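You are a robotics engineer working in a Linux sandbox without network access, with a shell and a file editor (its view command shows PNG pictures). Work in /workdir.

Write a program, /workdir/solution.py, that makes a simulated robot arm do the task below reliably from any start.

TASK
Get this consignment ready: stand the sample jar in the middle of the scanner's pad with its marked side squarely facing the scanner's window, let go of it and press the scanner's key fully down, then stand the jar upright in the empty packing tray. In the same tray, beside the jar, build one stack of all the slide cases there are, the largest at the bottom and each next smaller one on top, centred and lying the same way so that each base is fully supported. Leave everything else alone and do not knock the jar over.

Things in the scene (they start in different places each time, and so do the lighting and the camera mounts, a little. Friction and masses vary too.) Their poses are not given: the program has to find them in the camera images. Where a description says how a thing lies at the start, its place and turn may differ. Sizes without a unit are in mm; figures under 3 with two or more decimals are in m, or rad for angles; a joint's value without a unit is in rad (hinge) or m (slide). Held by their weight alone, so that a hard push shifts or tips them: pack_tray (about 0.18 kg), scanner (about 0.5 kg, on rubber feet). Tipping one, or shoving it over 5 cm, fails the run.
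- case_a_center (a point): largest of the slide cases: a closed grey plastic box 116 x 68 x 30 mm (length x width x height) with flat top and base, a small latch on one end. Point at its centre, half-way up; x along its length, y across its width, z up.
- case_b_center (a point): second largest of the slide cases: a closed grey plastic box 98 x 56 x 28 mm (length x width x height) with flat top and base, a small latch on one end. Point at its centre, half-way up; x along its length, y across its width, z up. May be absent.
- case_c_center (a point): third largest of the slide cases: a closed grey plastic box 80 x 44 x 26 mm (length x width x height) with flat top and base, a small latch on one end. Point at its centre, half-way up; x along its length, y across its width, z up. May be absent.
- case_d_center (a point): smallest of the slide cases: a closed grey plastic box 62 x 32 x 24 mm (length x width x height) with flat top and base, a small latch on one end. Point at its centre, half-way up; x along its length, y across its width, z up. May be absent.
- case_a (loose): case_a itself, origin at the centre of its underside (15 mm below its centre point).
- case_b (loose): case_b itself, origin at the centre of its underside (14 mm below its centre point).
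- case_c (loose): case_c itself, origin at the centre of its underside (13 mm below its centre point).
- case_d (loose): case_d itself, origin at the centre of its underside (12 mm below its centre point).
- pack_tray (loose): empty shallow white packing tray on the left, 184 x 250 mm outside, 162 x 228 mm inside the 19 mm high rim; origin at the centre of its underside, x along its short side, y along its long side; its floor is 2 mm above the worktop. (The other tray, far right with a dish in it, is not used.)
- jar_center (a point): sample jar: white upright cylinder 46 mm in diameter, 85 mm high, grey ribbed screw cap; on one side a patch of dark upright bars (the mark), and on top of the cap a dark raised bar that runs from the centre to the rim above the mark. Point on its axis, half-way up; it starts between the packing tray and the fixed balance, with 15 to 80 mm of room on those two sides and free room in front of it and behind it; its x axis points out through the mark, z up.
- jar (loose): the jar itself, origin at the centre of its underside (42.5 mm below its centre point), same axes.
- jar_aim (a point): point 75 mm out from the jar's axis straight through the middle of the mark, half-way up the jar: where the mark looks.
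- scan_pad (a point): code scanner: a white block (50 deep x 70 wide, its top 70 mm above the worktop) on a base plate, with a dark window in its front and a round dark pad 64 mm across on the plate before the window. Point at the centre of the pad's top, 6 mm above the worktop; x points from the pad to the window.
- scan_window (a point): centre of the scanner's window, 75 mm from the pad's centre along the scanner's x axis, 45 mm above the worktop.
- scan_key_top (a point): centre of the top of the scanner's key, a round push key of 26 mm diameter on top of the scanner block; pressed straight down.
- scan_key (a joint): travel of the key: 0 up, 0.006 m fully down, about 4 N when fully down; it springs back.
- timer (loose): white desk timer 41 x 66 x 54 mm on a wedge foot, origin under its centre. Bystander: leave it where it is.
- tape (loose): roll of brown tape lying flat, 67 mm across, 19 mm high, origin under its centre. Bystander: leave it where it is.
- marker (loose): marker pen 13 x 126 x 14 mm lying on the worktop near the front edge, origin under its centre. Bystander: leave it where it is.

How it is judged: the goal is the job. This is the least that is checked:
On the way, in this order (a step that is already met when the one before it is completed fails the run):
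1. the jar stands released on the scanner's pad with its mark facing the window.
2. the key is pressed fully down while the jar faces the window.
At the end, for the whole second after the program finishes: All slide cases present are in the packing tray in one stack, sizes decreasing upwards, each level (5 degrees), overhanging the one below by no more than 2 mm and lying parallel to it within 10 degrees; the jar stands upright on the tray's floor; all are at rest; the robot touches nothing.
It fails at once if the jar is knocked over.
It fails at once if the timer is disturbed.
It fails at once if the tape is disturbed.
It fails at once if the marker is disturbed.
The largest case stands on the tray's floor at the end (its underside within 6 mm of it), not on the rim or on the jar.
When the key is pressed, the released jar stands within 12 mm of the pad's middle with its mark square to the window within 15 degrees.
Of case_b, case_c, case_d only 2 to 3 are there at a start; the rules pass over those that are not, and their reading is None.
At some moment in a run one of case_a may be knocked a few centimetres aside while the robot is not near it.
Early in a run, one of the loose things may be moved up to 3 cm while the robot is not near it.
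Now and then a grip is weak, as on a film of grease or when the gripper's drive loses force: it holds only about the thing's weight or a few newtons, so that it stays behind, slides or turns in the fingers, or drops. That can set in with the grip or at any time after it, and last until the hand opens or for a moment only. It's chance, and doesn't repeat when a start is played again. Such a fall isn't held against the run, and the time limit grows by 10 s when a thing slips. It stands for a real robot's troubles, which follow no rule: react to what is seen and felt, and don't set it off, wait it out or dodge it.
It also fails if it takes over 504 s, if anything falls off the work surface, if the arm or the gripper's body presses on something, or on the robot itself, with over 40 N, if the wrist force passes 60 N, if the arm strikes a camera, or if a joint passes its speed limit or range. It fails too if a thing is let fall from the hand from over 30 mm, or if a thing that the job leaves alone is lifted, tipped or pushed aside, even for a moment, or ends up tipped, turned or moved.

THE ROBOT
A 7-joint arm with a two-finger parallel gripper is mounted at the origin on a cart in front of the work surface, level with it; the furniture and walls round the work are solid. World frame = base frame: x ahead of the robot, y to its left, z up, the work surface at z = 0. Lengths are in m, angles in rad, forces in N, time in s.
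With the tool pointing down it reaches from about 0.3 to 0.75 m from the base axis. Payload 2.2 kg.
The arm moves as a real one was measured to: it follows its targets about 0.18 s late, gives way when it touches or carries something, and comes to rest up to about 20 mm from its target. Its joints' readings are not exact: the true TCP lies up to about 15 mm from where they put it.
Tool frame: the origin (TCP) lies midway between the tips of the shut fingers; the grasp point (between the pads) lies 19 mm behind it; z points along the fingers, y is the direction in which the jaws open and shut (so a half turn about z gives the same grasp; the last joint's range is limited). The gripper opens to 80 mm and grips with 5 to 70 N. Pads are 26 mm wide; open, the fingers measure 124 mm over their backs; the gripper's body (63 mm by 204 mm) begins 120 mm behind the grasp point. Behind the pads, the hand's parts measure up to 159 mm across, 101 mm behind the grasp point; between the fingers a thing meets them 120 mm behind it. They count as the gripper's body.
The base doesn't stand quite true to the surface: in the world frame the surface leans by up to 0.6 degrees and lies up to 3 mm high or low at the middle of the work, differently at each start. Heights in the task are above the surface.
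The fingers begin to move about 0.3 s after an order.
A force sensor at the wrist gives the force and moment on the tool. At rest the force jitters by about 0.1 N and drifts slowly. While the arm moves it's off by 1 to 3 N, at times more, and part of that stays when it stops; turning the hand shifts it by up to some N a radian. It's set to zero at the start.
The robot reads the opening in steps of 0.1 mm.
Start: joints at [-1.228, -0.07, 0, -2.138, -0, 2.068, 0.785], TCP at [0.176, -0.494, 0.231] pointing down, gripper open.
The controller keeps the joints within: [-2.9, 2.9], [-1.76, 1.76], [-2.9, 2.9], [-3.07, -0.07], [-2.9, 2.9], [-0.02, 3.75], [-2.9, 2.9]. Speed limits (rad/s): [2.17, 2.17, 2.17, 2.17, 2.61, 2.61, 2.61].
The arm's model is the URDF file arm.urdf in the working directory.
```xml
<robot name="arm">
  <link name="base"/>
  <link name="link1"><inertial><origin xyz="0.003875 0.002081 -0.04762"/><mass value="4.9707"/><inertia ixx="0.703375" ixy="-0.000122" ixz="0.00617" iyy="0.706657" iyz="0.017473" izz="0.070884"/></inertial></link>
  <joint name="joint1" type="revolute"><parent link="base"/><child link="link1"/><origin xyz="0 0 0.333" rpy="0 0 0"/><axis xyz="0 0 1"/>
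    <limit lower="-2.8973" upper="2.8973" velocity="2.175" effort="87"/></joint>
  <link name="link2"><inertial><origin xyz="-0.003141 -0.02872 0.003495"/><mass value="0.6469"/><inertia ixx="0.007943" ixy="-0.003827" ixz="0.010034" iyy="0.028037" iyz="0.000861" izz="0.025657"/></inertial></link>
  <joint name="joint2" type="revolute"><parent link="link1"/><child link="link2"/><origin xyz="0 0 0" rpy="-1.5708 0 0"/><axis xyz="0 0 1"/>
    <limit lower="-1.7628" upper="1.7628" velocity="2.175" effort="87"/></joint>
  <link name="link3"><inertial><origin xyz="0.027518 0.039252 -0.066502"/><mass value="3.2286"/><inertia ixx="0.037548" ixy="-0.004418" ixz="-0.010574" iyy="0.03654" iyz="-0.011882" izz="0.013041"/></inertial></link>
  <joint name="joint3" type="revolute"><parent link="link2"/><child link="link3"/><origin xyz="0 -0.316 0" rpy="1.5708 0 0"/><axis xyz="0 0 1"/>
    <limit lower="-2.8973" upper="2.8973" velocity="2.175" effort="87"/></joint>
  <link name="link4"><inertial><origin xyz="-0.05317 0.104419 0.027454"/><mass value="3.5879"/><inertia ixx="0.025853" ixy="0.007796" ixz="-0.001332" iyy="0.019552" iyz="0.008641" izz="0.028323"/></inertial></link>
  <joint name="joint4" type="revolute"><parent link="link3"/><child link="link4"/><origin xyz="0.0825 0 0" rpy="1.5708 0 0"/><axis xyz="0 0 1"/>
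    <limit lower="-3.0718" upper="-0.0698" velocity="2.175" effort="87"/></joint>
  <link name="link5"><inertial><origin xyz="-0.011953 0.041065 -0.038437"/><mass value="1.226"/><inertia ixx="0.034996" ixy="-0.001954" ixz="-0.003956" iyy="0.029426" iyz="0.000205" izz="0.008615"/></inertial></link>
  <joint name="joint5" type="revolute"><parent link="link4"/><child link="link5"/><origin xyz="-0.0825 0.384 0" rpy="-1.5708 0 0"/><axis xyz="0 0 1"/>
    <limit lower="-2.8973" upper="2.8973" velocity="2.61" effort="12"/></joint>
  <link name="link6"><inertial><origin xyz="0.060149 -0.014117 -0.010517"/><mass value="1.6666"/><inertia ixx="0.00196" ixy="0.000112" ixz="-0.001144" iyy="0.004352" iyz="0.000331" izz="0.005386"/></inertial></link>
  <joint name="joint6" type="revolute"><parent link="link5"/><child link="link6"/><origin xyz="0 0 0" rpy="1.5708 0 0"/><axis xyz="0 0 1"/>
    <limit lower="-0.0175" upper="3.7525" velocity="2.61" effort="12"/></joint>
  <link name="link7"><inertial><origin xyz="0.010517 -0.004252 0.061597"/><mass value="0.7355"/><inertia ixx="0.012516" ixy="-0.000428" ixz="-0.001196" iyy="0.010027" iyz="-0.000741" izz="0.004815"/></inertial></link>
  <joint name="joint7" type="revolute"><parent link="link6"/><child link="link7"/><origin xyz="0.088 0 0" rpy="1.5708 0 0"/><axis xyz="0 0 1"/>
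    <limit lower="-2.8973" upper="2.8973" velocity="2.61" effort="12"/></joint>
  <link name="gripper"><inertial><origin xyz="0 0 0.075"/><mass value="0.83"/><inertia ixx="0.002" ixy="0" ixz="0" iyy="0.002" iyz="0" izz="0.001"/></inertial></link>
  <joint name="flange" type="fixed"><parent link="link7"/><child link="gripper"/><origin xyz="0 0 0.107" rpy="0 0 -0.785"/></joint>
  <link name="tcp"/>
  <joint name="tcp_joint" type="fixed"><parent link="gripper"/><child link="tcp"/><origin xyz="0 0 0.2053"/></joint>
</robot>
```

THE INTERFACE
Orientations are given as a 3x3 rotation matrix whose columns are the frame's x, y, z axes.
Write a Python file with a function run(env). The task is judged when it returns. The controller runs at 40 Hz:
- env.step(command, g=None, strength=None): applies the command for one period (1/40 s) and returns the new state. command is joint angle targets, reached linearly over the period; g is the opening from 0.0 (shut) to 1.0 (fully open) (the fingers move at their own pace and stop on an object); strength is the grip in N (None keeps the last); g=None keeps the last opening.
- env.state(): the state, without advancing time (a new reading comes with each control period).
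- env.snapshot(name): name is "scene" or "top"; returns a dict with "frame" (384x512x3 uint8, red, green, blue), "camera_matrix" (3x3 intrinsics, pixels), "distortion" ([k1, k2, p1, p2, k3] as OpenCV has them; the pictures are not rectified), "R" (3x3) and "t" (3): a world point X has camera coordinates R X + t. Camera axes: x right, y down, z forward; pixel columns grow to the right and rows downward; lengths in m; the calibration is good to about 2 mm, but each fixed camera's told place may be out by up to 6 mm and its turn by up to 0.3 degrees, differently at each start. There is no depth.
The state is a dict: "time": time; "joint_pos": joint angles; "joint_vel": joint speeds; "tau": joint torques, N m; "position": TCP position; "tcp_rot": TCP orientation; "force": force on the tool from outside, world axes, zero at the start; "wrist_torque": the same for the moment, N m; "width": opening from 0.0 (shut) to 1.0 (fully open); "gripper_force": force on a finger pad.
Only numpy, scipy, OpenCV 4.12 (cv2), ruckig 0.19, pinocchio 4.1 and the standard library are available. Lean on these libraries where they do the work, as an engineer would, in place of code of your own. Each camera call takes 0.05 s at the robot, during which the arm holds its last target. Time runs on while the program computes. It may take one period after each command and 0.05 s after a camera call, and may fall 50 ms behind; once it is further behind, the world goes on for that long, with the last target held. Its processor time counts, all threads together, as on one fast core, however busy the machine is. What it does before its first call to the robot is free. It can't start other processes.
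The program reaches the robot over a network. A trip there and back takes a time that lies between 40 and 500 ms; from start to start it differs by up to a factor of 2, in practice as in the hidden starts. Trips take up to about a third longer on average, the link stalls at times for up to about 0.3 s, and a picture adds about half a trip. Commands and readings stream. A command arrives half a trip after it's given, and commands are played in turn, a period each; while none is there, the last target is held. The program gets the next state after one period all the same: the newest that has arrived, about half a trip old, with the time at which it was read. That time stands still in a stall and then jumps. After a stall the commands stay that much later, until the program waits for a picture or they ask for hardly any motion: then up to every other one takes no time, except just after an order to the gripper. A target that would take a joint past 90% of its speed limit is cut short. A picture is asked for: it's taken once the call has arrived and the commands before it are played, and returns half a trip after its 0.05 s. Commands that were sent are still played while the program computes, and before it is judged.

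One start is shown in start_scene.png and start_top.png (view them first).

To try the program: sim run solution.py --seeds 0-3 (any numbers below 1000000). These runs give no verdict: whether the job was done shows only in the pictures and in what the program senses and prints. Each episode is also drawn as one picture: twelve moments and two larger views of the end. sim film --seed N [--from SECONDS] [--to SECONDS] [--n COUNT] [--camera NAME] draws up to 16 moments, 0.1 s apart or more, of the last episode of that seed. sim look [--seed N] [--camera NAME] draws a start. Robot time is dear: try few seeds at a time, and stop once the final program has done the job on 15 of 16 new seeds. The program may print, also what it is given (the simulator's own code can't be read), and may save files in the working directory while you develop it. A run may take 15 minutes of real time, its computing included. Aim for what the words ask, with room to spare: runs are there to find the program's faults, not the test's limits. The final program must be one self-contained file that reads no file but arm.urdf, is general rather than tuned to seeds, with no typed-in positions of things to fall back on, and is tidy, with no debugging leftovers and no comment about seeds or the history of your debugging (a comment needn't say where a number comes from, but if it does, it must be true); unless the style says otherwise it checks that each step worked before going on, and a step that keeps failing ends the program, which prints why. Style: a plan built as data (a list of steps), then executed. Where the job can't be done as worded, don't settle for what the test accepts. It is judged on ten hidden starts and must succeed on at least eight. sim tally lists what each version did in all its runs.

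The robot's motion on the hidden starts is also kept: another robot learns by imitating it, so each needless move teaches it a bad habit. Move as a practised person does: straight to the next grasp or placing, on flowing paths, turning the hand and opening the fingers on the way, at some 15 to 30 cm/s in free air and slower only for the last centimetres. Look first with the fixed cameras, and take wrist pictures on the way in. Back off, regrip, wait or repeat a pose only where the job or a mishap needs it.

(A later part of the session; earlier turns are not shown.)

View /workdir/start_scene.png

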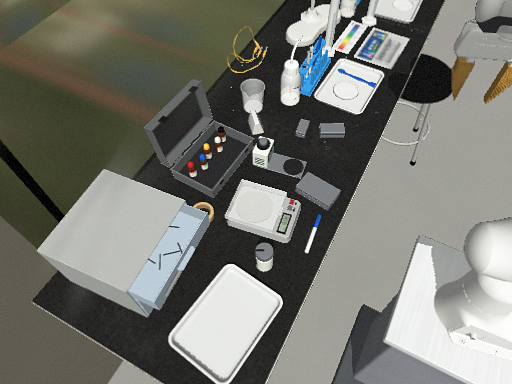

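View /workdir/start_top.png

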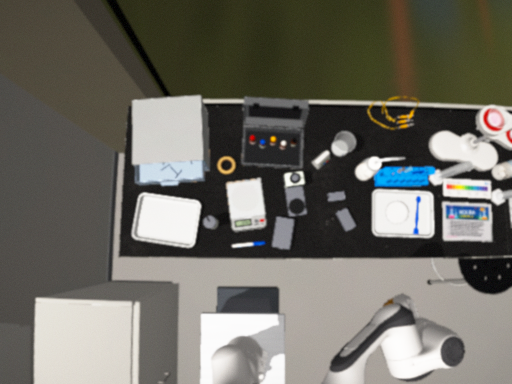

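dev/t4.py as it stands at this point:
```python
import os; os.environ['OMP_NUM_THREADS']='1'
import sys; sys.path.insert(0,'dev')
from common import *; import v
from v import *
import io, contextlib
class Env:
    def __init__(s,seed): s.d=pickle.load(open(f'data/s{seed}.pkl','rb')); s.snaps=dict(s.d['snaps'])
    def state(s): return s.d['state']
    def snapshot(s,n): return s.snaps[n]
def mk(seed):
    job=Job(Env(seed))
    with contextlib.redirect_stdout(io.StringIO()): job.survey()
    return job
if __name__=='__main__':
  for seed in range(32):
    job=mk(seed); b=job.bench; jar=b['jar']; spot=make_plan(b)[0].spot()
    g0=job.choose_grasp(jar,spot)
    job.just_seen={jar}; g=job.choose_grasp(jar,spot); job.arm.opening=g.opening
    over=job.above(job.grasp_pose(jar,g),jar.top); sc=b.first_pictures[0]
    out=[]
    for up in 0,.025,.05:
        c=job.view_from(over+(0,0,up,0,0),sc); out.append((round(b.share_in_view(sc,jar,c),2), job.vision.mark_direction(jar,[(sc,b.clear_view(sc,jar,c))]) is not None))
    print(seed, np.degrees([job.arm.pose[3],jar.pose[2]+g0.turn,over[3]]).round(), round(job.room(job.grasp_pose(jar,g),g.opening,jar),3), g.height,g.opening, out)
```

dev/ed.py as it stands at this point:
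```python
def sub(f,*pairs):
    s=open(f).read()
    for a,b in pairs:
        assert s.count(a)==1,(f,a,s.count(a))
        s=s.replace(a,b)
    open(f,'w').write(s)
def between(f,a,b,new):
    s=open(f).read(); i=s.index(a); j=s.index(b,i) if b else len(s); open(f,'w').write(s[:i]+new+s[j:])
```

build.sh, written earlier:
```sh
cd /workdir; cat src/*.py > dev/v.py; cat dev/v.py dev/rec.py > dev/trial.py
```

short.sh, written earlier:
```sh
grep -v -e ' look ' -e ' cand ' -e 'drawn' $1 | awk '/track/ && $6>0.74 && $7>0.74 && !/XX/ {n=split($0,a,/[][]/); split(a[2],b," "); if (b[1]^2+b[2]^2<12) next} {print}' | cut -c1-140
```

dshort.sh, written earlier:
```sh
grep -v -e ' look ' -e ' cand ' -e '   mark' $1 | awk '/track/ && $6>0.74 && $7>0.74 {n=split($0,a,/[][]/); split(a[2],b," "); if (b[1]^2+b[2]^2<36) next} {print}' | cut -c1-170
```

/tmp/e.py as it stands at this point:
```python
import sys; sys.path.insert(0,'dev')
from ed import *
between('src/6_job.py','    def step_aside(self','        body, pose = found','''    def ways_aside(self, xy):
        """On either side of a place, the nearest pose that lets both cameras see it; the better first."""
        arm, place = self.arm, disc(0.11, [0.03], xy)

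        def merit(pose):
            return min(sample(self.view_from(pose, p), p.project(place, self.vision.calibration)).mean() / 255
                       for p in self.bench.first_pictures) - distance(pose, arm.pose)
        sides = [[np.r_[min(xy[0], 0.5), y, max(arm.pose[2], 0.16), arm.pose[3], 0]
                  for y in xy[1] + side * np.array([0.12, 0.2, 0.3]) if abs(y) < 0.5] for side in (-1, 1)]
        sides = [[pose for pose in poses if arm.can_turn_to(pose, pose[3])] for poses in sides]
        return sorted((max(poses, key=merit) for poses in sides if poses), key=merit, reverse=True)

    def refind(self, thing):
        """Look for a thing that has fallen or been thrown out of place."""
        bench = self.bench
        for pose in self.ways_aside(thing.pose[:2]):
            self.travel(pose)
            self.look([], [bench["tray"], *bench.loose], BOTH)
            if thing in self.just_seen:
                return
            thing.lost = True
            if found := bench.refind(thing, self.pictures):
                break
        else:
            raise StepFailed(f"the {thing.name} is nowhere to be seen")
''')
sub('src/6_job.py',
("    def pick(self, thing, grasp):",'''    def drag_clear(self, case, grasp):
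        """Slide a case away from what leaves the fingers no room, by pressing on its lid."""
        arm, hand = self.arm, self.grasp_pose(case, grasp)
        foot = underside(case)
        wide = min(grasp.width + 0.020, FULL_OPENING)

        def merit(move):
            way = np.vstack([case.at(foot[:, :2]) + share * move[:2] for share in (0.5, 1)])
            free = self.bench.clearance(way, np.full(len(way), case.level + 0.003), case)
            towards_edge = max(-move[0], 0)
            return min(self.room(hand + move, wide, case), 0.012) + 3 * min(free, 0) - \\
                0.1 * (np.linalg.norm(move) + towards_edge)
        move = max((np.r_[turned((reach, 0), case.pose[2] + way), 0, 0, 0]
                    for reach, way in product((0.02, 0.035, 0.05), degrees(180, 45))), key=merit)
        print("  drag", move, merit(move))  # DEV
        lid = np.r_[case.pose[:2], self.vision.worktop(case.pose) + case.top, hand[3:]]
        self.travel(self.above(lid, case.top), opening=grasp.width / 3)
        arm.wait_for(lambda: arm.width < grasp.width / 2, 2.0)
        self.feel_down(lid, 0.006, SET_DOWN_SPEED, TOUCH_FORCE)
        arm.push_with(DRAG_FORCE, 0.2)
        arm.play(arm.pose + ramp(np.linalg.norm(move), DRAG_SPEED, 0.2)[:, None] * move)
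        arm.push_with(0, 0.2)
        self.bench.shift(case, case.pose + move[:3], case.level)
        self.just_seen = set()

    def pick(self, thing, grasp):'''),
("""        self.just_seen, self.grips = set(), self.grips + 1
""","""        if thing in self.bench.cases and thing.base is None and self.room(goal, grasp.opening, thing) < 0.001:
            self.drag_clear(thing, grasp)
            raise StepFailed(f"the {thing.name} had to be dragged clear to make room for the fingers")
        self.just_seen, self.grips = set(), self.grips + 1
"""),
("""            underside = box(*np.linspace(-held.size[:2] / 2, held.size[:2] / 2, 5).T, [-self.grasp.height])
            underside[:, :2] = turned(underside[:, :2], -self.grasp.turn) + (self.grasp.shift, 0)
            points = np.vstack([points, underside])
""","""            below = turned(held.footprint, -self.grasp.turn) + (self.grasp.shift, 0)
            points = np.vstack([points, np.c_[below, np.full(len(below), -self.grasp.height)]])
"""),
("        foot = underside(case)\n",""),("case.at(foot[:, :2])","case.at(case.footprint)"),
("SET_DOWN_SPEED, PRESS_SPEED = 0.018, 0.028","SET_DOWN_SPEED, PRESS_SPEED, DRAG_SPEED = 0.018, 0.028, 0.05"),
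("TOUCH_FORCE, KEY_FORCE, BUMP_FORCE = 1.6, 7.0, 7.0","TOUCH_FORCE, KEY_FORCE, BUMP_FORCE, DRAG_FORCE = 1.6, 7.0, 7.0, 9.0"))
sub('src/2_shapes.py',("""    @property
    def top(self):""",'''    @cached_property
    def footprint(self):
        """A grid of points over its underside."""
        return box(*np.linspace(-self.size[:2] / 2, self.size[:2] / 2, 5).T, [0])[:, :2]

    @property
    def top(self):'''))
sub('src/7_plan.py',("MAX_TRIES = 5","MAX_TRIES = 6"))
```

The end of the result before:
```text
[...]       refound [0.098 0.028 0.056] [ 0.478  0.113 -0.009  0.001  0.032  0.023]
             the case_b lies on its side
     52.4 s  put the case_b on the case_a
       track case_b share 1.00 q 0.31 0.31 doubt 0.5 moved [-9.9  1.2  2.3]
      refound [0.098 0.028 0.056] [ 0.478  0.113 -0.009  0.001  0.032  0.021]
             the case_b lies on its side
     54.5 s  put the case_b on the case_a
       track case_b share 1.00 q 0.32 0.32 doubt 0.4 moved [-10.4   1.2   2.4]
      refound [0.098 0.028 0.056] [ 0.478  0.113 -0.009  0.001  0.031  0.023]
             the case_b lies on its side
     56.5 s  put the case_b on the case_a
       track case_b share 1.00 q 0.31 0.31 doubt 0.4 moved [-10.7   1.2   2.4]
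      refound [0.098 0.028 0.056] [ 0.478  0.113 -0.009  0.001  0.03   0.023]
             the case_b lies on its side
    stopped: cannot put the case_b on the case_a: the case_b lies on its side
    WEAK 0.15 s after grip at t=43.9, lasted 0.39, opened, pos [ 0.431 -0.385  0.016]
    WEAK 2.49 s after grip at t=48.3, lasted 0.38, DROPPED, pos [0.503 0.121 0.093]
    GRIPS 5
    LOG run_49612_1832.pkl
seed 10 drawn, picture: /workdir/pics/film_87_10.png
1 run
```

```bash
cd /workdir; (cat dev/v.py; cat <<'EOF'

def run(env):
    job = Job(env); job.survey(); b = job.bench
    for case in b.cases:
        spot = Spot(b['tray'].at(STACK_IN_TRAY), b['tray'].pose[2], 0.002, b['tray'])
        job.approach(case, spot, [])
        g = job.choose_grasp(case, spot)
        job.drag_clear(case, g)
        job.approach(case, spot, [])
EOF
cat dev/rec.py) > dev/dragtrial.py; sim run dev/dragtrial.py --seeds 12-13 > logs/d3.txt; grep -v look logs/d3.txt | cut -c1-150
cat > dev/t5.py <<'EOF'
from t4 import *
job=mk(10); b=job.bench; c=b['case_b']; c.pose=np.r_[b['balance'].at((-0.06,0.066+0.029)),b['balance'].pose[2]]
spot=Spot(b['tray'].at(STACK_IN_TRAY), b['tray'].pose[2], 0.002, b['tray'])
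job.travel=lambda *a,**k:1/0
for name,pose in (('balance',c.pose.copy()),('case_c',np.r_[b['case_c'].at((0,0.022+0.030)),b['case_c'].pose[2]]),('case_c',np.r_[b['case_c'].at((0,-0.022-0.030)),b['case_c'].pose[2]])):
    c.pose=pose; g=job.choose_grasp(c,spot); print(name,g,job.room(job.grasp_pose(c,g),g.opening,c))
    try: job.drag_clear(c,g)
    except ZeroDivisionError: pass
EOF
PYTHONPATH=dev python3 dev/t5.py
```

```text
seed 12: ran (38.23 s, 0.93 s of it while the program computed)
  peaks (forces smoothed over 0.04 s; joint_speed as a share of its limit): {'wrist_N': 12.91, 'joint_speed': 0.49}
  printed:
        mark 27.1
       track case_a share 0.71 q 1.00 1.00 doubt 0.4 moved [2.4 0.6 0.1]
      drag [ 0.00386136 -0.01962371  0.          0.          0.        ] 0.01
       track case_a share 0.73 q 1.00 1.00 doubt 0.4 moved [0.1 3.8 0. ]
       track case_b share 0.70 q 0.95 0.95 doubt 0.6 moved [ 3.2  0.1 -0.4]
       track case_d share 1.00 q 0.82 0.82 doubt 0.5 moved [ 3.   0.2 -0.5]
      drag [ 0.00614229 -0.01903345  0.          0.          0.        ] 0.01
       track case_b share 0.69 q 1.00 1.00 doubt 0.6 moved [-1.3  4.8  0.6]
       track case_c share 0.78 q 0.91 0.91 doubt 0.6 moved [ 3.2  0.4 -0.3]
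      drag [ 0.01109534 -0.01664011  0.          0.          0.        ] 0.01
       track case_c share 0.76 q 0.91 0.91 doubt 0.6 moved [-2.2  4.3  0.4]
       track case_d share 0.73 q 0.90 0.90 doubt 0.6 moved [ 0.8 -0.4  0.3]
      drag [ 0.01283383 -0.01533926  0.          0.          0.        ] 0.01
       track case_b share 0.27 q 0.95 0.95 doubt 1.0 moved [ 1.9 -1.3 -2.6]
       track case_d share 0.74 q 0.86 0.86 doubt 0.6 moved [-2.7  3.3 -0.8]
    GRIPS 0
    LOG run_49978_1147.pkl
seed 13: ran (40.27 s, 1.05 s of it while the program computed)
  peaks (forces smoothed over 0.04 s; joint_speed as a share of its limit): {'wrist_N': 12.2, 'joint_speed': 0.73}
  printed:
        mark -152.3
       track case_a share 0.80 q 0.90 0.90 doubt 0.5 moved [1.5 2.  0.2]
      drag [ 0.01242106 -0.01567537  0.          0.          0.        ] 0.01
       track case_a share 0.80 q 0.88 0.88 doubt 0.5 moved [-3.4  5.3  0.4]
       track case_c share 1.00 q 0.96 0.96 doubt 0.5 moved [1.9 0.6 0.2]
       track case_b share 0.57 q 0.89 0.89 doubt 0.5 moved [ 1.2  0.7 -0.5]
      drag [ 0.01349163 -0.01476401  0.          0.          0.        ] 0.01
       track case_b share 0.66 q 0.93 0.93 doubt 0.5 moved [-2.7  3.2  0.3]
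       track case_a share 1.00 q 0.94 0.94 doubt 0.5 moved [ 0.5 -0.8 -0. ]
       track case_c share 0.62 q 0.91 0.91 doubt 0.6 moved [ 0.1  0.2 -0.3]
      drag [ 0.01234736 -0.01573349  0.          0.          0.        ] 0.01
       track case_c share 0.63 q 0.89 0.89 doubt 0.6 moved [-2.5  3.   0.2]
       track case_d share 0.84 q 0.86 0.86 doubt 0.7 moved [2.4 0.1 0.3]
      drag [0.00908408 0.03380058 0.         0.         0.        ] 0.0085
       track case_a share 1.00 q 0.95 0.95 doubt 0.5 moved [-0.1  0.4 -0.3]
       track case_d share 0.75 q 0.90 0.90 doubt 0.7 moved [ 2.4 -4.5 -0.8]
    GRIPS 0
    LOG run_49270_1191.pkl
seed 12 drawn, picture: /workdir/pics/film_89_12.png
seed 13 drawn, picture: /workdir/pics/film_89_13.png
2 run
Traceback (most recent call last):
  File "/workdir/dev/t5.py", line 1, in <module>
    from t4 import *
  File "/workdir/dev/t4.py", line 3, in <module>
    from common import *; import v
    ^^^^^^^^^^^^^^^^^^^^
  File "/workdir/dev/common.py", line 1, in <module>
    import numpy as np, pickle, cv2
ModuleNotFoundError: No module named 'cv2'
```

```bash
cd /workdir; cat > /tmp/e.py <<'EOF'
import sys; sys.path.insert(0,'dev')
from ed import *
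sub('src/6_job.py',
("""        arm.play(arm.pose + ramp(np.linalg.norm(move), DRAG_SPEED, 0.2)[:, None] * move)
""","""        pull = move * (1 + 0.005 / np.linalg.norm(move))        # the arm gives way by 5 mm
        arm.play(arm.pose + ramp(np.linalg.norm(pull), DRAG_SPEED, 0.2)[:, None] * pull)
"""))
EOF
python3 /tmp/e.py; sh build.sh; python3 dev/t5.py
```

```text
balance Grasp(turn=np.float64(0.0), shift=np.float64(0.0), height=0.008, width=np.float64(0.056), opening=np.float64(0.068)) -0.016
  drag [0.0301902  0.03985664 0.         0.         0.        ] -0.008284660940672647
case_c Grasp(turn=np.float64(0.0), shift=np.float64(0.0), height=0.008, width=np.float64(0.056), opening=np.float64(0.068)) -0.006000000000000012
  drag [-0.00219233  0.01987948  0.          0.          0.        ] -0.002147531400201408
case_c Grasp(turn=np.float64(0.0), shift=np.float64(0.0), height=0.008, width=np.float64(0.056), opening=np.float64(0.068)) -0.006000000000000012
  drag [ 0.03901781 -0.03126676  0.          0.          0.        ] -0.0019999999999999983
```

```bash
cd /workdir; sed -i "s/^spot=/b['jar'].pose[:2]=b['tray'].at(JAR_IN_TRAY); b['case_d'].pose[:2]=b['tray'].pose[:2];b['case_a'].pose[:2]=b['tray'].pose[:2]\nspot=/" dev/t5.py; python3 dev/t5.py;  sim run dev/trial.py --seeds 14-17 > logs/r4.txt; sh dev/dshort.sh logs/r4.txt
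```

```text
balance Grasp(turn=np.float64(0.0), shift=np.float64(0.0), height=np.float64(0.019000000000000003), width=np.float64(0.056), opening=np.float64(0.068)) -0.013880000000000003
  drag [-0.00683521  0.0495306   0.          0.          0.        ] 0.0063164791862674735
case_c Grasp(turn=np.float64(0.0), shift=np.float64(0.0), height=0.008, width=np.float64(0.056), opening=np.float64(0.068)) -0.006000000000000012
  drag [-0.00219233  0.01987948  0.          0.          0.        ] -0.002147531400201408
case_c Grasp(turn=np.float64(0.0), shift=np.float64(0.0), height=0.008, width=np.float64(0.056), opening=np.float64(0.068)) -0.006000000000000012
  drag [ 0.00383658 -0.03478909  0.          0.          0.        ] 0.0085
seed 14: ran (74.83 s, 1.5 s of it while the program computed)
  peaks (forces smoothed over 0.04 s; joint_speed as a share of its limit): {'wrist_N': 11.91, 'joint_speed': 0.37}
  printed:
      1.3 s  put the jar on the scanner
      pick jar shift 0.000 h 0.036 open 0.072 room 19
      gripped jar t=9.2 w 43.2 F 40.0 err [-0.8  0.4  0.6  0.1  1.6] fz 0.4
      set jar t=14.0 err [-0.4  0.2  2.9  1.3  1.2] ref -1.0 fz 12.3 room 17
     14.6 s  press the scanner's key
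      on pad [-0.2 -1.1] -0.1
      key travel 5.1 bottom -2.7 F 10.5
     19.3 s  put the jar on the tray
      pick jar shift 0.000 h 0.036 open 0.072 room 17
      gripped jar t=22.9 w 43.2 F 40.0 err [-0.5  0.8  0.2  0.3  1.9] fz 0.9
      set jar t=29.2 err [-0.9 -2.  -2.3 -1.1  4.9] ref -1.0 fz 1.2 room 19
     29.7 s  put the case_a on the tray
       track case_a share 0.70 q 0.23 0.92 doubt 0.5 moved [ 10.9 -35.2   8.1]
      pick case_a shift 0.012 h 0.008 open 0.080 room 12
      gripped case_a t=36.0 w 65.4 F 40.0 err [ 1.1  0.4  1.3  1.1 -1.3] fz -0.2
      set case_a t=40.1 err [ 0.1 -1.  -0.2 -0.7  2. ] ref -1.0 fz 2.0 room 14
     40.7 s  put the case_b on the case_a
      pick case_b shift 0.000 h 0.008 open 0.076 room 49
      gripped case_b t=47.0 w 53.6 F 40.5 err [0.1 0.4 0.1 0.9 1.1] fz 1.2
       track case_a share 0.71 q 0.58 0.58 doubt 2.9 moved [ 2.3  0.2 -0.8]
      set case_b t=53.6 err [-0.6 -1.3 -2.5 -0.4  2.7] ref -1.0 fz 1.1 room 19
     54.1 s  put the case_d on the case_b
      pick case_d shift 0.000 h 0.008 open 0.052 room 13
      gripped case_d t=60.7 w 29.7 F 40.0 err [0.4 0.1 0.5 3.1 0.1] fz 0.2
       track case_a share 0.43 q 0.60 0.60 doubt 3.6 moved [ 0.6  0.1 -0.8]
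       track case_b share 0.36 q 0.40 0.40 doubt 1.9 moved [ 4.3  9.2 11.3]
       track case_a share 0.43 q 0.68 0.68 doubt 1.2 moved [ 2.2  0.4 -0.7]
       track case_b share 0.36 q 0.34 0.34 doubt 2.1 moved [3.3 4.1 5.7]
      set case_d t=68.3 err [-0.3 -1.2 -1.8 -0.8  1.8] ref -1.0 fz 3.9 room 32
     68.8 s  withdraw and check the tray
      final case_b [-0.7 -1.2] 0.0
      final case_d [-0.4 -1.2] 0.0
     71.6 s  done
    GRIPS 5
    LOG run_52111_2353.pkl
seed 15: ran (68.98 s, 1.22 s of it while the program computed)
  peaks (forces smoothed over 0.04 s; joint_speed as a share of its limit): {'wrist_N': 11.97, 'joint_speed': 0.46}
  printed:
      1.0 s  put the jar on the scanner
      pick jar shift 0.000 h 0.036 open 0.072 room 16
      gripped jar t=8.3 w 43.2 F 40.0 err [-0.4 -1.1  0.9 -1.3 -0.1] fz 0.7
      set jar t=12.7 err [-0.5 -0.   2.1  0.4  1.8] ref -1.0 fz 0.7 room 25
     13.2 s  press the scanner's key
      on pad [-1.5 -0.9] 1.6
      key travel 4.8 bottom -6.9 F 12.5
     17.5 s  put the jar on the tray
      pick jar shift 0.000 h 0.036 open 0.072 room 27
      gripped jar t=20.8 w 43.2 F 40.0 err [-1.   0.7 -0.   0.2  3.1] fz 0.9
      set jar t=25.7 err [-0.4 -1.8  0.8  1.1  3.4] ref -1.0 fz 10.3 room 18
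     26.3 s  put the case_a on the tray
      pick case_a shift 0.000 h 0.008 open 0.080 room 31
      gripped case_a t=32.8 w 65.4 F 40.0 err [ 0.7 -0.2  0.6  1.8 -0.9] fz -0.2
      set case_a t=37.5 err [-0.4 -1.1  0.7 -0.7  2.4] ref -1.0 fz 3.3 room 14
     38.0 s  put the case_c on the case_a
       track tray share 0.89 q 0.41 1.00 doubt 0.4 moved [-17.5  -3.9  -5.3]
       track case_a share 1.00 q 0.11 0.97 doubt 0.7 moved [-40.1  -4.9  -3.9]
       track jar share 1.00 q 0.93 0.93 doubt 0.5 moved [-6.8 -3.7 -4. ]
       near wall case_a [0.08076398 0.09491815]
      pick case_c shift 0.000 h 0.008 open 0.064 room 17
      gripped case_c t=43.5 w 41.5 F 40.0 err [ 0.4 -0.1  0.5  0.5  1. ] fz -0.3
      set case_c t=48.6 err [ 0.4 -0.8  0.2 -0.7 -0.2] ref -1.0 fz 0.6 room 29
       near wall case_a [0.08076398 0.09491815]
     49.2 s  put the case_d on the case_c
       track case_c share 1.00 q 0.53 0.53 doubt 0.7 moved [ 1.4 -2.5 -0.2]
       track case_c share 1.00 q 0.48 0.74 doubt 0.7 moved [ 2.  -1.2 -0.3]
       near wall case_a [0.08067426 0.09472608]
      pick case_d shift 0.000 h 0.008 open 0.052 room 91
      gripped case_d t=55.6 w 29.5 F 40.0 err [-0.   0.3  0.3  0.5  0.9] fz -0.1
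             the grip on the case_d went weak
       near wall case_a [0.08067426 0.09472608]
     56.8 s  put the case_d on the case_c
       near wall case_a [0.08067426 0.09472608]
      pick case_d shift 0.000 h 0.008 open 0.052 room 91
      gripped case_d t=57.8 w 28.6 F 40.0 err [-0.1  0.5  0.6  0.6  1.9] fz 0.5
      set case_d t=63.2 err [ 0.  -1.  -0.5 -0.1  0.8] ref -1.0 fz 1.6 room 54
       near wall case_a [0.08067426 0.09472608]
     63.7 s  withdraw and check the tray
      final case_c [ 0.6 -0.7] 0.0
      final case_d [ 0.2 -1. ] 0.0
       near wall case_a [0.08046372 0.094612  ]
     66.2 s  done
    WEAK 0.13 s after grip at t=55.8, lasted 0.52, opened, pos [ 0.548 -0.342  0.012]
    GRIPS 6
    LOG run_48874_2293.pkl
seed 16: ran (76.27 s, 0.91 s of it while the program computed)
  peaks (forces smoothed over 0.04 s; joint_speed as a share of its limit): {'wrist_N': 12.13, 'joint_speed': 0.76}
  printed:
      0.8 s  put the jar on the scanner
      pick jar shift 0.000 h 0.036 open 0.072 room 48
      gripped jar t=7.7 w 43.2 F 40.0 err [-1.1  0.4  0.3 -0.7  1.9] fz 1.6
       track scanner share 0.75 q 0.31 0.84 doubt 0.5 moved [ 3.2 29.9 -0. ]
      set jar t=12.2 err [ 0.  -0.2  0.8 -0.2 -0.2] ref -1.0 fz 3.8 room 22
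     12.8 s  press the scanner's key
      on pad [ 1.3 -2.8] 0.5
      key travel 5.7 bottom -5.2 F 12.5
     17.0 s  put the jar on the tray
      pick jar shift 0.000 h 0.036 open 0.072 room 21
      gripped jar t=20.2 w 43.2 F 40.0 err [-0.   0.3  0.3  0.2 -0.3] fz 0.1
      set jar t=25.5 err [ 0.1 -1.5 -1.8 -1.   1.6] ref -1.0 fz 5.5 room 13
     26.0 s  put the case_a on the tray
      pick case_a shift 0.000 h 0.008 open 0.080 room 35
      gripped case_a t=32.1 w 65.4 F 40.0 err [-0.1  0.1 -0.3  0.3  0.8] fz -0.2
      set case_a t=36.7 err [-0.6 -1.  -1.4 -0.6  3.9] ref -1.0 fz 3.1 room 13
     37.1 s  put the case_b on the case_a
       track case_c share 0.05 q 0.00 0.00 doubt 20.0 moved [0. 0. 0.]
      pick case_b shift 0.000 h 0.008 open 0.076 room 21
      gripped case_b t=42.4 w 53.5 F 40.6 err [ 0.5 -0.4  1.3  2.6 -1. ] fz 1.5
      set case_b t=47.2 err [ 0.3 -0.9  0.9 -0.5  0.2] ref -1.0 fz 8.1 room 31
     47.7 s  put the case_c on the case_b
       track case_d share 0.00 q 0.00 0.00 doubt 20.0 moved [0. 0. 0.]
      pick case_c shift 0.000 h 0.008 open 0.064 room 29
      gripped case_c t=53.3 w 41.5 F 40.0 err [ 0.5 -0.4  0.7  2.3  0.3] fz -0.1
      set case_c t=58.6 err [-0.4 -0.3 -0.8 -1.1  0.8] ref -1.0 fz 1.2 room 49
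     59.2 s  put the case_d on the case_c
      pick case_d shift 0.000 h 0.008 open 0.052 room 63
      gripped case_d t=65.0 w 29.7 F 40.0 err [0.1 0.4 0.4 1.1 0. ] fz 0.0
      set case_d t=70.8 err [-0.9 -0.7 -1.9 -0.9  2.1] ref -1.0 fz 3.8 room 66
     71.3 s  withdraw and check the tray
      final case_b [ 0.3 -0.9] 0.0
      final case_c [-0.4 -0.3] 0.1
      final case_d [-0.9 -0.7] 0.0
     73.6 s  done
    GRIPS 6
    LOG run_49048_2614.pkl
seed 17: ran (74.55 s, 0.83 s of it while the program computed)
  peaks (forces smoothed over 0.04 s; joint_speed as a share of its limit): {'wrist_N': 12.14, 'joint_speed': 0.76}
  printed:
      1.3 s  put the jar on the scanner
      pick jar shift 0.000 h 0.036 open 0.072 room 14
      gripped jar t=8.9 w 43.2 F 40.0 err [-0.9  0.4  0.3  0.1  1.9] fz 0.1
      set jar t=13.4 err [ 0.  -0.3  0.9  2.3  0. ] ref -1.0 fz 7.0 room 20
     13.9 s  press the scanner's key
      on pad [-0.2 -2.3] -2.7
      key travel 4.7 bottom -3.8 F 11.9
     18.4 s  put the jar on the tray
      pick jar shift 0.000 h 0.036 open 0.072 room 21
      gripped jar t=21.7 w 43.2 F 40.0 err [ 0.1  0.3  0.4  0.2 -0.6] fz 0.2
      set jar t=27.2 err [ 0.5 -1.2 -0.2 -0.9  0.5] ref -1.0 fz 0.4 room 18
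     27.7 s  put the case_a on the tray
       track case_a share 0.79 q 0.06 0.77 doubt 0.5 moved [-30.6 -38.1  -0.1]
      pick case_a shift 0.000 h 0.008 open 0.080 room 62
      gripped case_a t=34.7 w 65.4 F 40.0 err [0.3 1.3 0.5 0.9 3.2] fz 0.0
      set case_a t=39.2 err [ 0.1 -1.1  1.8 -0.6  2.2] ref -1.0 fz 2.0 room 14
     39.8 s  put the case_b on the case_a
      pick case_b shift 0.000 h 0.008 open 0.076 room 23
      gripped case_b t=45.3 w 53.5 F 40.0 err [ 0.9 -0.5  1.1  0.6 -0.8] fz 0.1
      set case_b t=50.3 err [ 0.4 -0.8  1.3 -0.8 -0.5] ref -1.0 fz -0.5 room 30
     50.9 s  put the case_d on the case_b
      pick case_d shift 0.000 h 0.008 open 0.052 room 91
      gripped case_d t=56.7 w 29.5 F 40.3 err [-0.   0.6  0.3  4.   1. ] fz 0.2
             the grip on the case_d went weak
     59.1 s  put the case_d on the case_b
      pick case_d shift 0.000 h 0.008 open 0.052 room 91
      gripped case_d t=62.2 w 29.2 F 35.7 err [-0.2  0.3  0.2  2.5  1. ] fz 0.3
      set case_d t=67.6 err [-0.3 -0.8  0.3 -1.2  1. ] ref -1.0 fz 5.9 room 55
     68.2 s  withdraw and check the tray
       track case_d share 1.00 q 0.41 0.41 doubt 0.7 moved [ 2.7 -2.9  0. ]
       track case_d share 1.00 q 0.70 0.70 doubt 0.6 moved [0.5 0.6 0.2]
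      final case_b [ 0.5 -0.8] 0.0
      final case_d [-0.2 -0.8] 0.1
     71.5 s  done
    WEAK 0.56 s after grip at t=57.3, lasted 1.38, opened, pos [ 0.549 -0.298  0.048]
    GRIPS 6
    LOG run_51826_2395.pkl
seed 14 drawn, picture: /workdir/pics/film_93_14.png
seed 15 drawn, picture: /workdir/pics/film_93_15.png
seed 16 drawn, picture: /workdir/pics/film_93_16.png
seed 17 drawn, picture: /workdir/pics/film_93_17.png
4 run
```

```bash
cd /workdir; cat > dev/weak2.py <<'EOF'
import pickle,glob,numpy as np,sys
mins=[]
for f in sys.argv[1:]:
    log=pickle.load(open(f,'rb')); S=[(l[2],l[3]) for l in log if l[0]=='step']
    cur=None
    for g,s in S:
        F=s['gripper_force']
        if cur is None and g==0 and F>32: cur=[F]
        elif cur is not None and g==0: cur.append(F)
        elif cur is not None: mins.append((round(min(cur[1:] or [40]),1),round(cur[-1],1),f[-14:],round(s['time']))); cur=None
print(len(mins)); print(sorted(mins)[:45])
EOF
python3 dev/weak2.py data/run_*.pkl; cat > dev/t6.py <<'EOF'
from t4 import *
of=Bench.find; Q=[]
oa=Vision.adopt
def ad(s,fit): Q.append(round(fit.quality,2)); oa(s,fit)
Vision.adopt=ad
for seed in range(64):
    Q.clear(); job=mk(seed); b=job.bench; p=b.clutter.data
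    m=(p[:,0]>0.42)&(p[:,0]<0.62)&(p[:,1]>-0.44)&(p[:,1]<-0.1)
    print(seed,''.join(c.name[-1] for c in b.cases),m.sum(),min(Q[1:]),Q[0],end=' | ')
EOF
python3 dev/t6.py
```

```text
107
[(0.0, 0.0, '49187_2138.pkl', 42), (0.0, 0.0, '49612_2493.pkl', 50), (0.0, 40.5, '49612_2493.pkl', 37), (1.4, 1.4, '48874_2293.pkl', 56), (2.1, 2.1, '49888_2525.pkl', 50), (2.4, 2.4, '49540_2698.pkl', 9), (2.8, 2.8, '51026_2419.pkl', 66), (3.8, 3.8, '52932_2335.pkl', 33), (3.9, 3.9, '49187_2138.pkl', 45), (5.7, 5.7, '49612_1832.pkl', 44), (6.6, 6.6, '49176_2263.pkl', 55), (10.0, 10.0, '51826_2395.pkl', 59), (10.7, 10.7, '51026_2419.pkl', 47), (12.4, 70.0, 'un_5275942.pkl', 12), (12.6, 12.6, '49176_3026.pkl', 72), (13.3, 13.4, 'un_5275942.pkl', 34), (13.8, 13.8, '51026_2960.pkl', 19), (15.3, 15.3, '49888_2525.pkl', 65), (17.9, 17.9, '50273_2687.pkl', 13), (23.2, 23.2, '51026_2960.pkl', 25), (39.8, 39.8, '49927_2752.pkl', 80), (39.9, 39.9, '49927_2752.pkl', 66), (39.9, 40.0, '52111_2353.pkl', 40), (40.0, 40.0, '48874_2293.pkl', 13), (40.0, 40.0, '48874_2293.pkl', 26), (40.0, 40.0, '48874_2293.pkl', 37), (40.0, 40.0, '48874_2293.pkl', 49), (40.0, 40.0, '48874_2293.pkl', 63), (40.0, 40.0, '49048_2614.pkl', 12), (40.0, 40.0, '49048_2614.pkl', 26), (40.0, 40.0, '49048_2614.pkl', 37), (40.0, 40.0, '49048_2614.pkl', 47), (40.0, 40.0, '49048_2614.pkl', 59), (40.0, 40.0, '49048_2614.pkl', 71), (40.0, 40.0, '49176_2263.pkl', 14), (40.0, 40.0, '49176_2263.pkl', 27), (40.0, 40.0, '49176_2263.pkl', 37), (40.0, 40.0, '49176_2263.pkl', 49), (40.0, 40.0, '49176_2263.pkl', 61), (40.0, 40.0, '49176_3026.pkl', 13), (40.0, 40.0, '49176_3026.pkl', 26), (40.0, 40.0, '49176_3026.pkl', 37), (40.0, 40.0, '49176_3026.pkl', 49), (40.0, 40.0, '49176_3026.pkl', 63), (40.0, 40.0, '49187_2138.pkl', 14)]
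0 abcd 0 0.92 0.98 | 1 abcd 0 0.92 1.0 | 2 acd 0 0.94 0.96 | 3 abd 0 0.9 0.99 | 4 acd 0 0.89 1.0 | 5 abc 0 0.86 1.0 | 6 abd 0 0.89 0.99 | 7 acd 0 0.85 0.99 | 8 abcd 0 0.87 0.99 | 9 abcd 0 0.92 0.99 | 10 abcd 0 0.89 0.99 | 11 abc 0 0.88 1.0 | 12 abcd 0 0.89 1.0 | 13 abcd 0 0.87 0.99 | 14 abd 0 0.9 0.98 | 15 acd 0 0.89 0.99 | 16 abcd 0 0.9 1.0 | 17 abd 0 0.9 0.99 | 18 abc 0 0.89 1.0 | 19 abd 0 0.89 0.99 | 20 acd 0 0.87 1.0 | 21 abcd 0 0.9 0.98 | 22 abc 0 0.91 0.99 | 23 abcd 0 0.92 0.99 | 24 abcd 0 0.88 0.98 | 25 abcd 0 0.9 1.0 | 26 abcd 0 0.9 1.0 | 27 abcd 0 0.9 1.0 | 28 acd 0 0.9 1.0 | 29 abcd 0 0.88 0.99 | 30 abcd 0 0.89 1.0 | 31 abc 0 0.89 0.98 | 32 abc 0 0.87 0.99 | 33 abd 0 0.91 1.0 | 34 abc 0 0.89 1.0 | 35 abcd 0 0.87 0.98 | 36 abd 0 0.87 1.0 | 37 abc 0 0.9 1.0 | 38 abcd 0 0.83 0.99 | 39 abcd 0 0.86 0.99 | 40 abcd 0 0.92 0.99 | 41 acd 0 0.91 0.99 | 42 abcd 0 0.89 1.0 | 43 abc 0 0.9 0.99 | 44 abcd 0 0.94 1.0 | 45 abc 0 0.83 1.0 | 46 abcd 0 0.86 0.99 | 47 abcd 0 0.93 0.99 | 48 abcd 0 0.92 0.98 | 49 abcd 0 0.86 1.0 | 50 abc 92 0.91 1.0 | 51 abc 0 0.88 1.0 | 52 abcd 0 0.82 1.0 | 53 abc 0 0.91 1.0 | 54 abcd 0 0.87 0.98 | 55 abd 0 0.87 0.99 | 56 abd 0 0.9 1.0 | 57 abd 0 0.9 1.0 | 58 abd 0 0.91 0.98 | 59 abd 0 0.89 0.97 | 60 abcd 0 0.92 0.98 | 61 abcd 0 0.89 0.99 | 62 abcd 0 0.88 1.0 | 63 abcd 0 0.86 0.99 |
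```

```bash
cd /workdir; cat > dev/t7.py <<'EOF'
from t4 import *
job=mk(50); b=job.bench; p=b.clutter.data
m=(p[:,0]>0.42)&(p[:,0]<0.62)&(p[:,1]>-0.44)&(p[:,1]<-0.1); print(p[m].min(0),p[m].max(0), b['scanner'].pose)
c=load(50)['top']; im=ortho(c,0.02,0.3,0.8,-0.6,0.1,0.0007)
for x,y in p[m]: cv2.circle(im,(int((0.1-y)/.0007),int((0.8-x)/.0007)),1,(255,0,0),-1)
save('pics/a.png',im)
EOF
python3 dev/t7.py
```

View /workdir/pics/a.png

```text
[ 0.57341053 -0.43685619] [ 0.61289407 -0.40098504] [ 0.49328062 -0.15390404  0.01648902]
```

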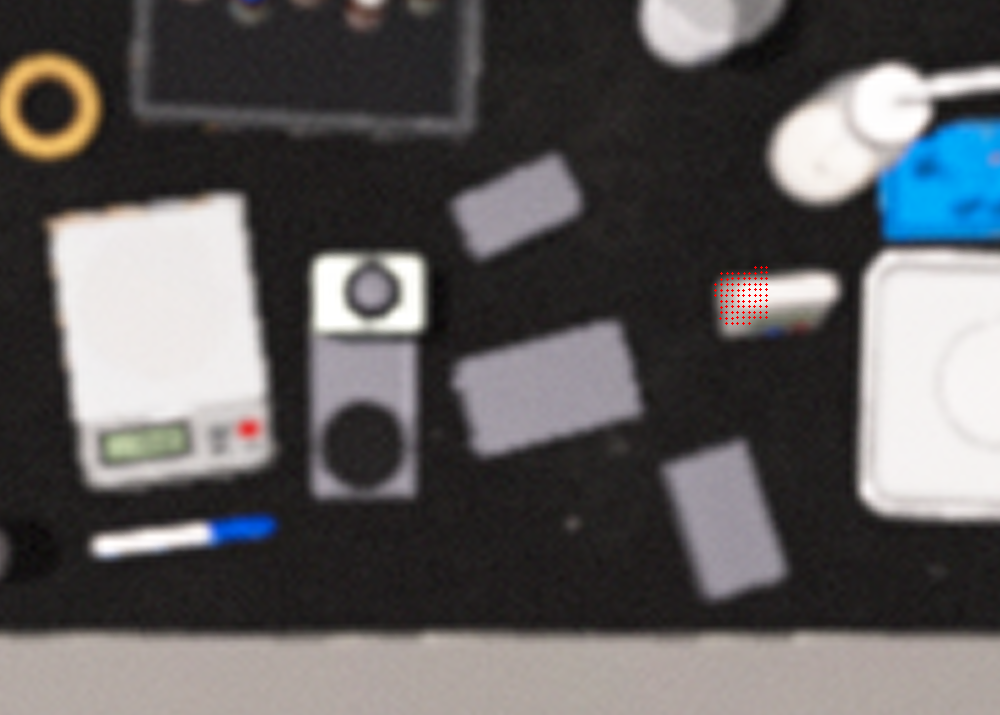

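```bash
cd /workdir; cat > dev/t8.py <<'EOF'
from t4 import *
# plan all case grasps, overlay hand-body footprints on the mean ortho picture
ims={z:[] for z in (0.0,0.16)}; polys=[]; rooms=[]
for seed in range(64):
    job=mk(seed); b=job.bench; c=load(seed)
    for z in ims: ims[z].append(ortho(c['top'],z,0.3,0.95,-0.7,0.1,0.001).astype(float))
    spot=Spot(b['tray'].at(STACK_IN_TRAY), b['tray'].pose[2], 0.002, b['tray'])
    b['jar'].pose[:2]=b['tray'].at(JAR_IN_TRAY)
    job.arm.q=job.arm.joints_for(np.r_[0.5,0.3,0.1,0,0],job.arm.q)
    for case in b.cases:
        g=job.choose_grasp(case,spot); p=job.grasp_pose(case,g)
        rooms.append((round(job.room(p,g.opening,case)*1e3),seed,case.name,round(float(g.shift),3),round(float(g.height),3)))
        polys.append(p[:2]+turned(np.array([[-.032,-.102],[.032,-.102],[.032,.102],[-.032,.102]]),p[3]))
        case.pose[:2]=spot.xy
print(sorted(rooms)[:15])
out=[]
for z in ims:
    im=np.mean(ims[z],0).astype(np.uint8).copy()
    for P in polys: cv2.polylines(im,[np.c_[(0.1-P[:,1])/.001,(0.95-P[:,0])/.001].astype(np.int32)],True,(255,0,0),1)
    out.append(im)
save('pics/a.png',np.hstack(out))
c=load(50); save('pics/b.png',np.hstack([cv2.resize(c['scene']['frame'][20:180,200:400],None,fx=4.5,fy=4.5,interpolation=cv2.INTER_CUBIC),cv2.resize(c['top']['frame'][60:220,230:430],None,fx=4.5,fy=4.5,interpolation=cv2.INTER_CUBIC)]))
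EOF
python3 dev/t8.py
```

View /workdir/pics/a.png

View /workdir/pics/b.png

```text
[(3, 13, 'case_d', 0.0, 0.008), (4, 55, 'case_d', 0.0, 0.008), (8, 22, 'case_a', 0.0, 0.02), (9, 24, 'case_b', 0.02, 0.008), (9, 29, 'case_d', 0.0, 0.008), (9, 35, 'case_b', 0.0, 0.008), (9, 42, 'case_b', 0.0, 0.019), (9, 44, 'case_d', 0.0, 0.008), (9, 53, 'case_a', 0.0, 0.008), (10, 19, 'case_b', 0.0, 0.019), (10, 40, 'case_b', 0.02, 0.008), (11, 13, 'case_b', 0.0, 0.008), (11, 46, 'case_a', 0.0, 0.008), (12, 3, 'case_b', 0.0, 0.008), (12, 8, 'case_d', 0.0, 0.008)]
```

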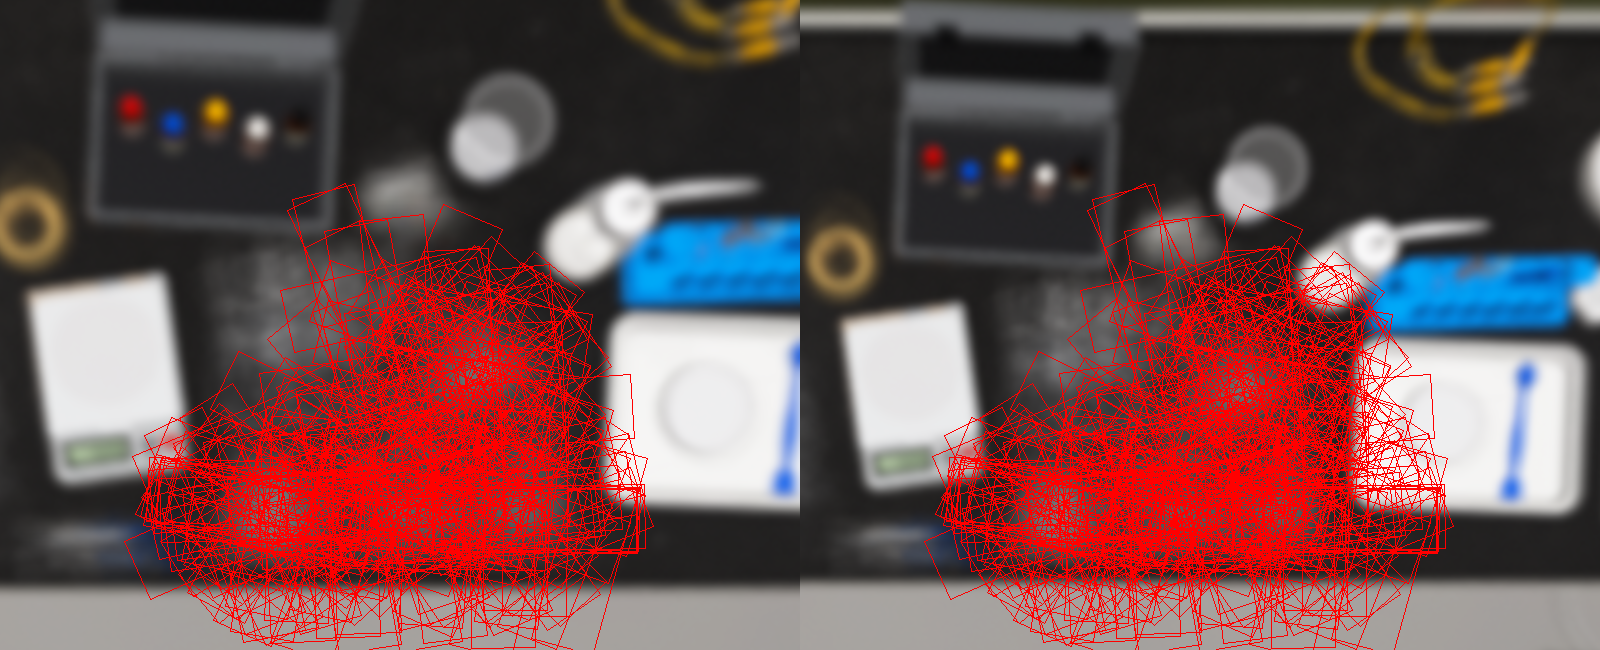

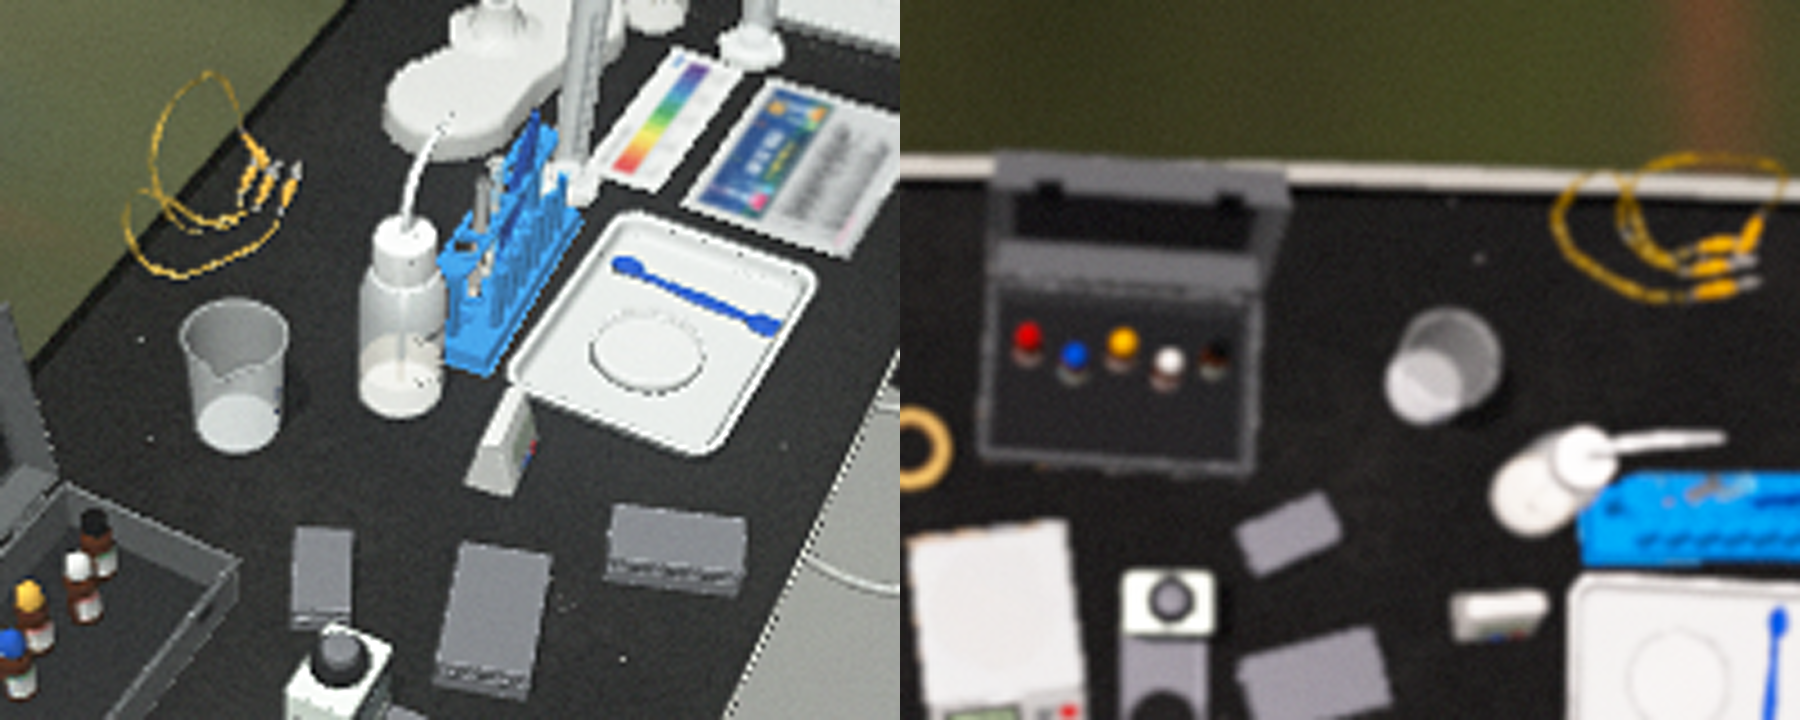

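```bash
cd /workdir; cat > dev/t9.py <<'EOF'
from t4 import *
out=[]
for seed,name in (13,'case_d'),(55,'case_d'),(22,'case_a'),(29,'case_d'),(35,'case_b'),(44,'case_d'):
    job=mk(seed); b=job.bench; c=load(seed)
    spot=Spot(b['tray'].at(STACK_IN_TRAY), b['tray'].pose[2], 0.002, b['tray'])
    job.arm.q=job.arm.joints_for(np.r_[0.5,0.3,0.1,0,0],job.arm.q)
    for case in b.cases:
        if case.name==name: break
        case.pose[:2]=spot.xy
    g=job.choose_grasp(case,spot); p=job.grasp_pose(case,g); x,y=case.pose[:2]; r=0.0005
    im=ortho(c['top'],0.015,x-.12,x+.12,y-.12,y+.12,r).copy()[:480,:480]
    px=lambda P:np.c_[(y+.12-P[:,1])/r,(x+.12-P[:,0])/r].astype(int)
    for u in px(b.clutter.data): cv2.circle(im,tuple(map(int,u)),1,(255,0,0),-1)
    H=hand_points(g.opening); H=H[H[:,2]<0.05]
    for u in px(p[:2]+turned(H[:,:2],p[3])): cv2.circle(im,tuple(map(int,u)),2,(0,255,0),-1)
    print(seed,g); out.append(im)
save('pics/a.png',np.vstack([np.hstack(out[:3]),np.hstack(out[3:])]))
EOF
python3 dev/t9.py
```

View /workdir/pics/a.png

```text
13 Grasp(turn=np.float64(0.0), shift=np.float64(0.0), height=0.008, width=np.float64(0.032), opening=np.float64(0.052000000000000005))
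55 Grasp(turn=np.float64(0.0), shift=np.float64(0.0), height=0.008, width=np.float64(0.032), opening=np.float64(0.044))
22 Grasp(turn=np.float64(0.0), shift=np.float64(0.0), height=0.02, width=np.float64(0.068), opening=0.08)
29 Grasp(turn=np.float64(0.0), shift=np.float64(0.0), height=0.008, width=np.float64(0.032), opening=np.float64(0.052000000000000005))
35 Grasp(turn=np.float64(0.0), shift=np.float64(0.0), height=0.008, width=np.float64(0.056), opening=np.float64(0.076))
44 Grasp(turn=np.float64(0.0), shift=np.float64(0.0), height=0.008, width=np.float64(0.032), opening=np.float64(0.044))
```

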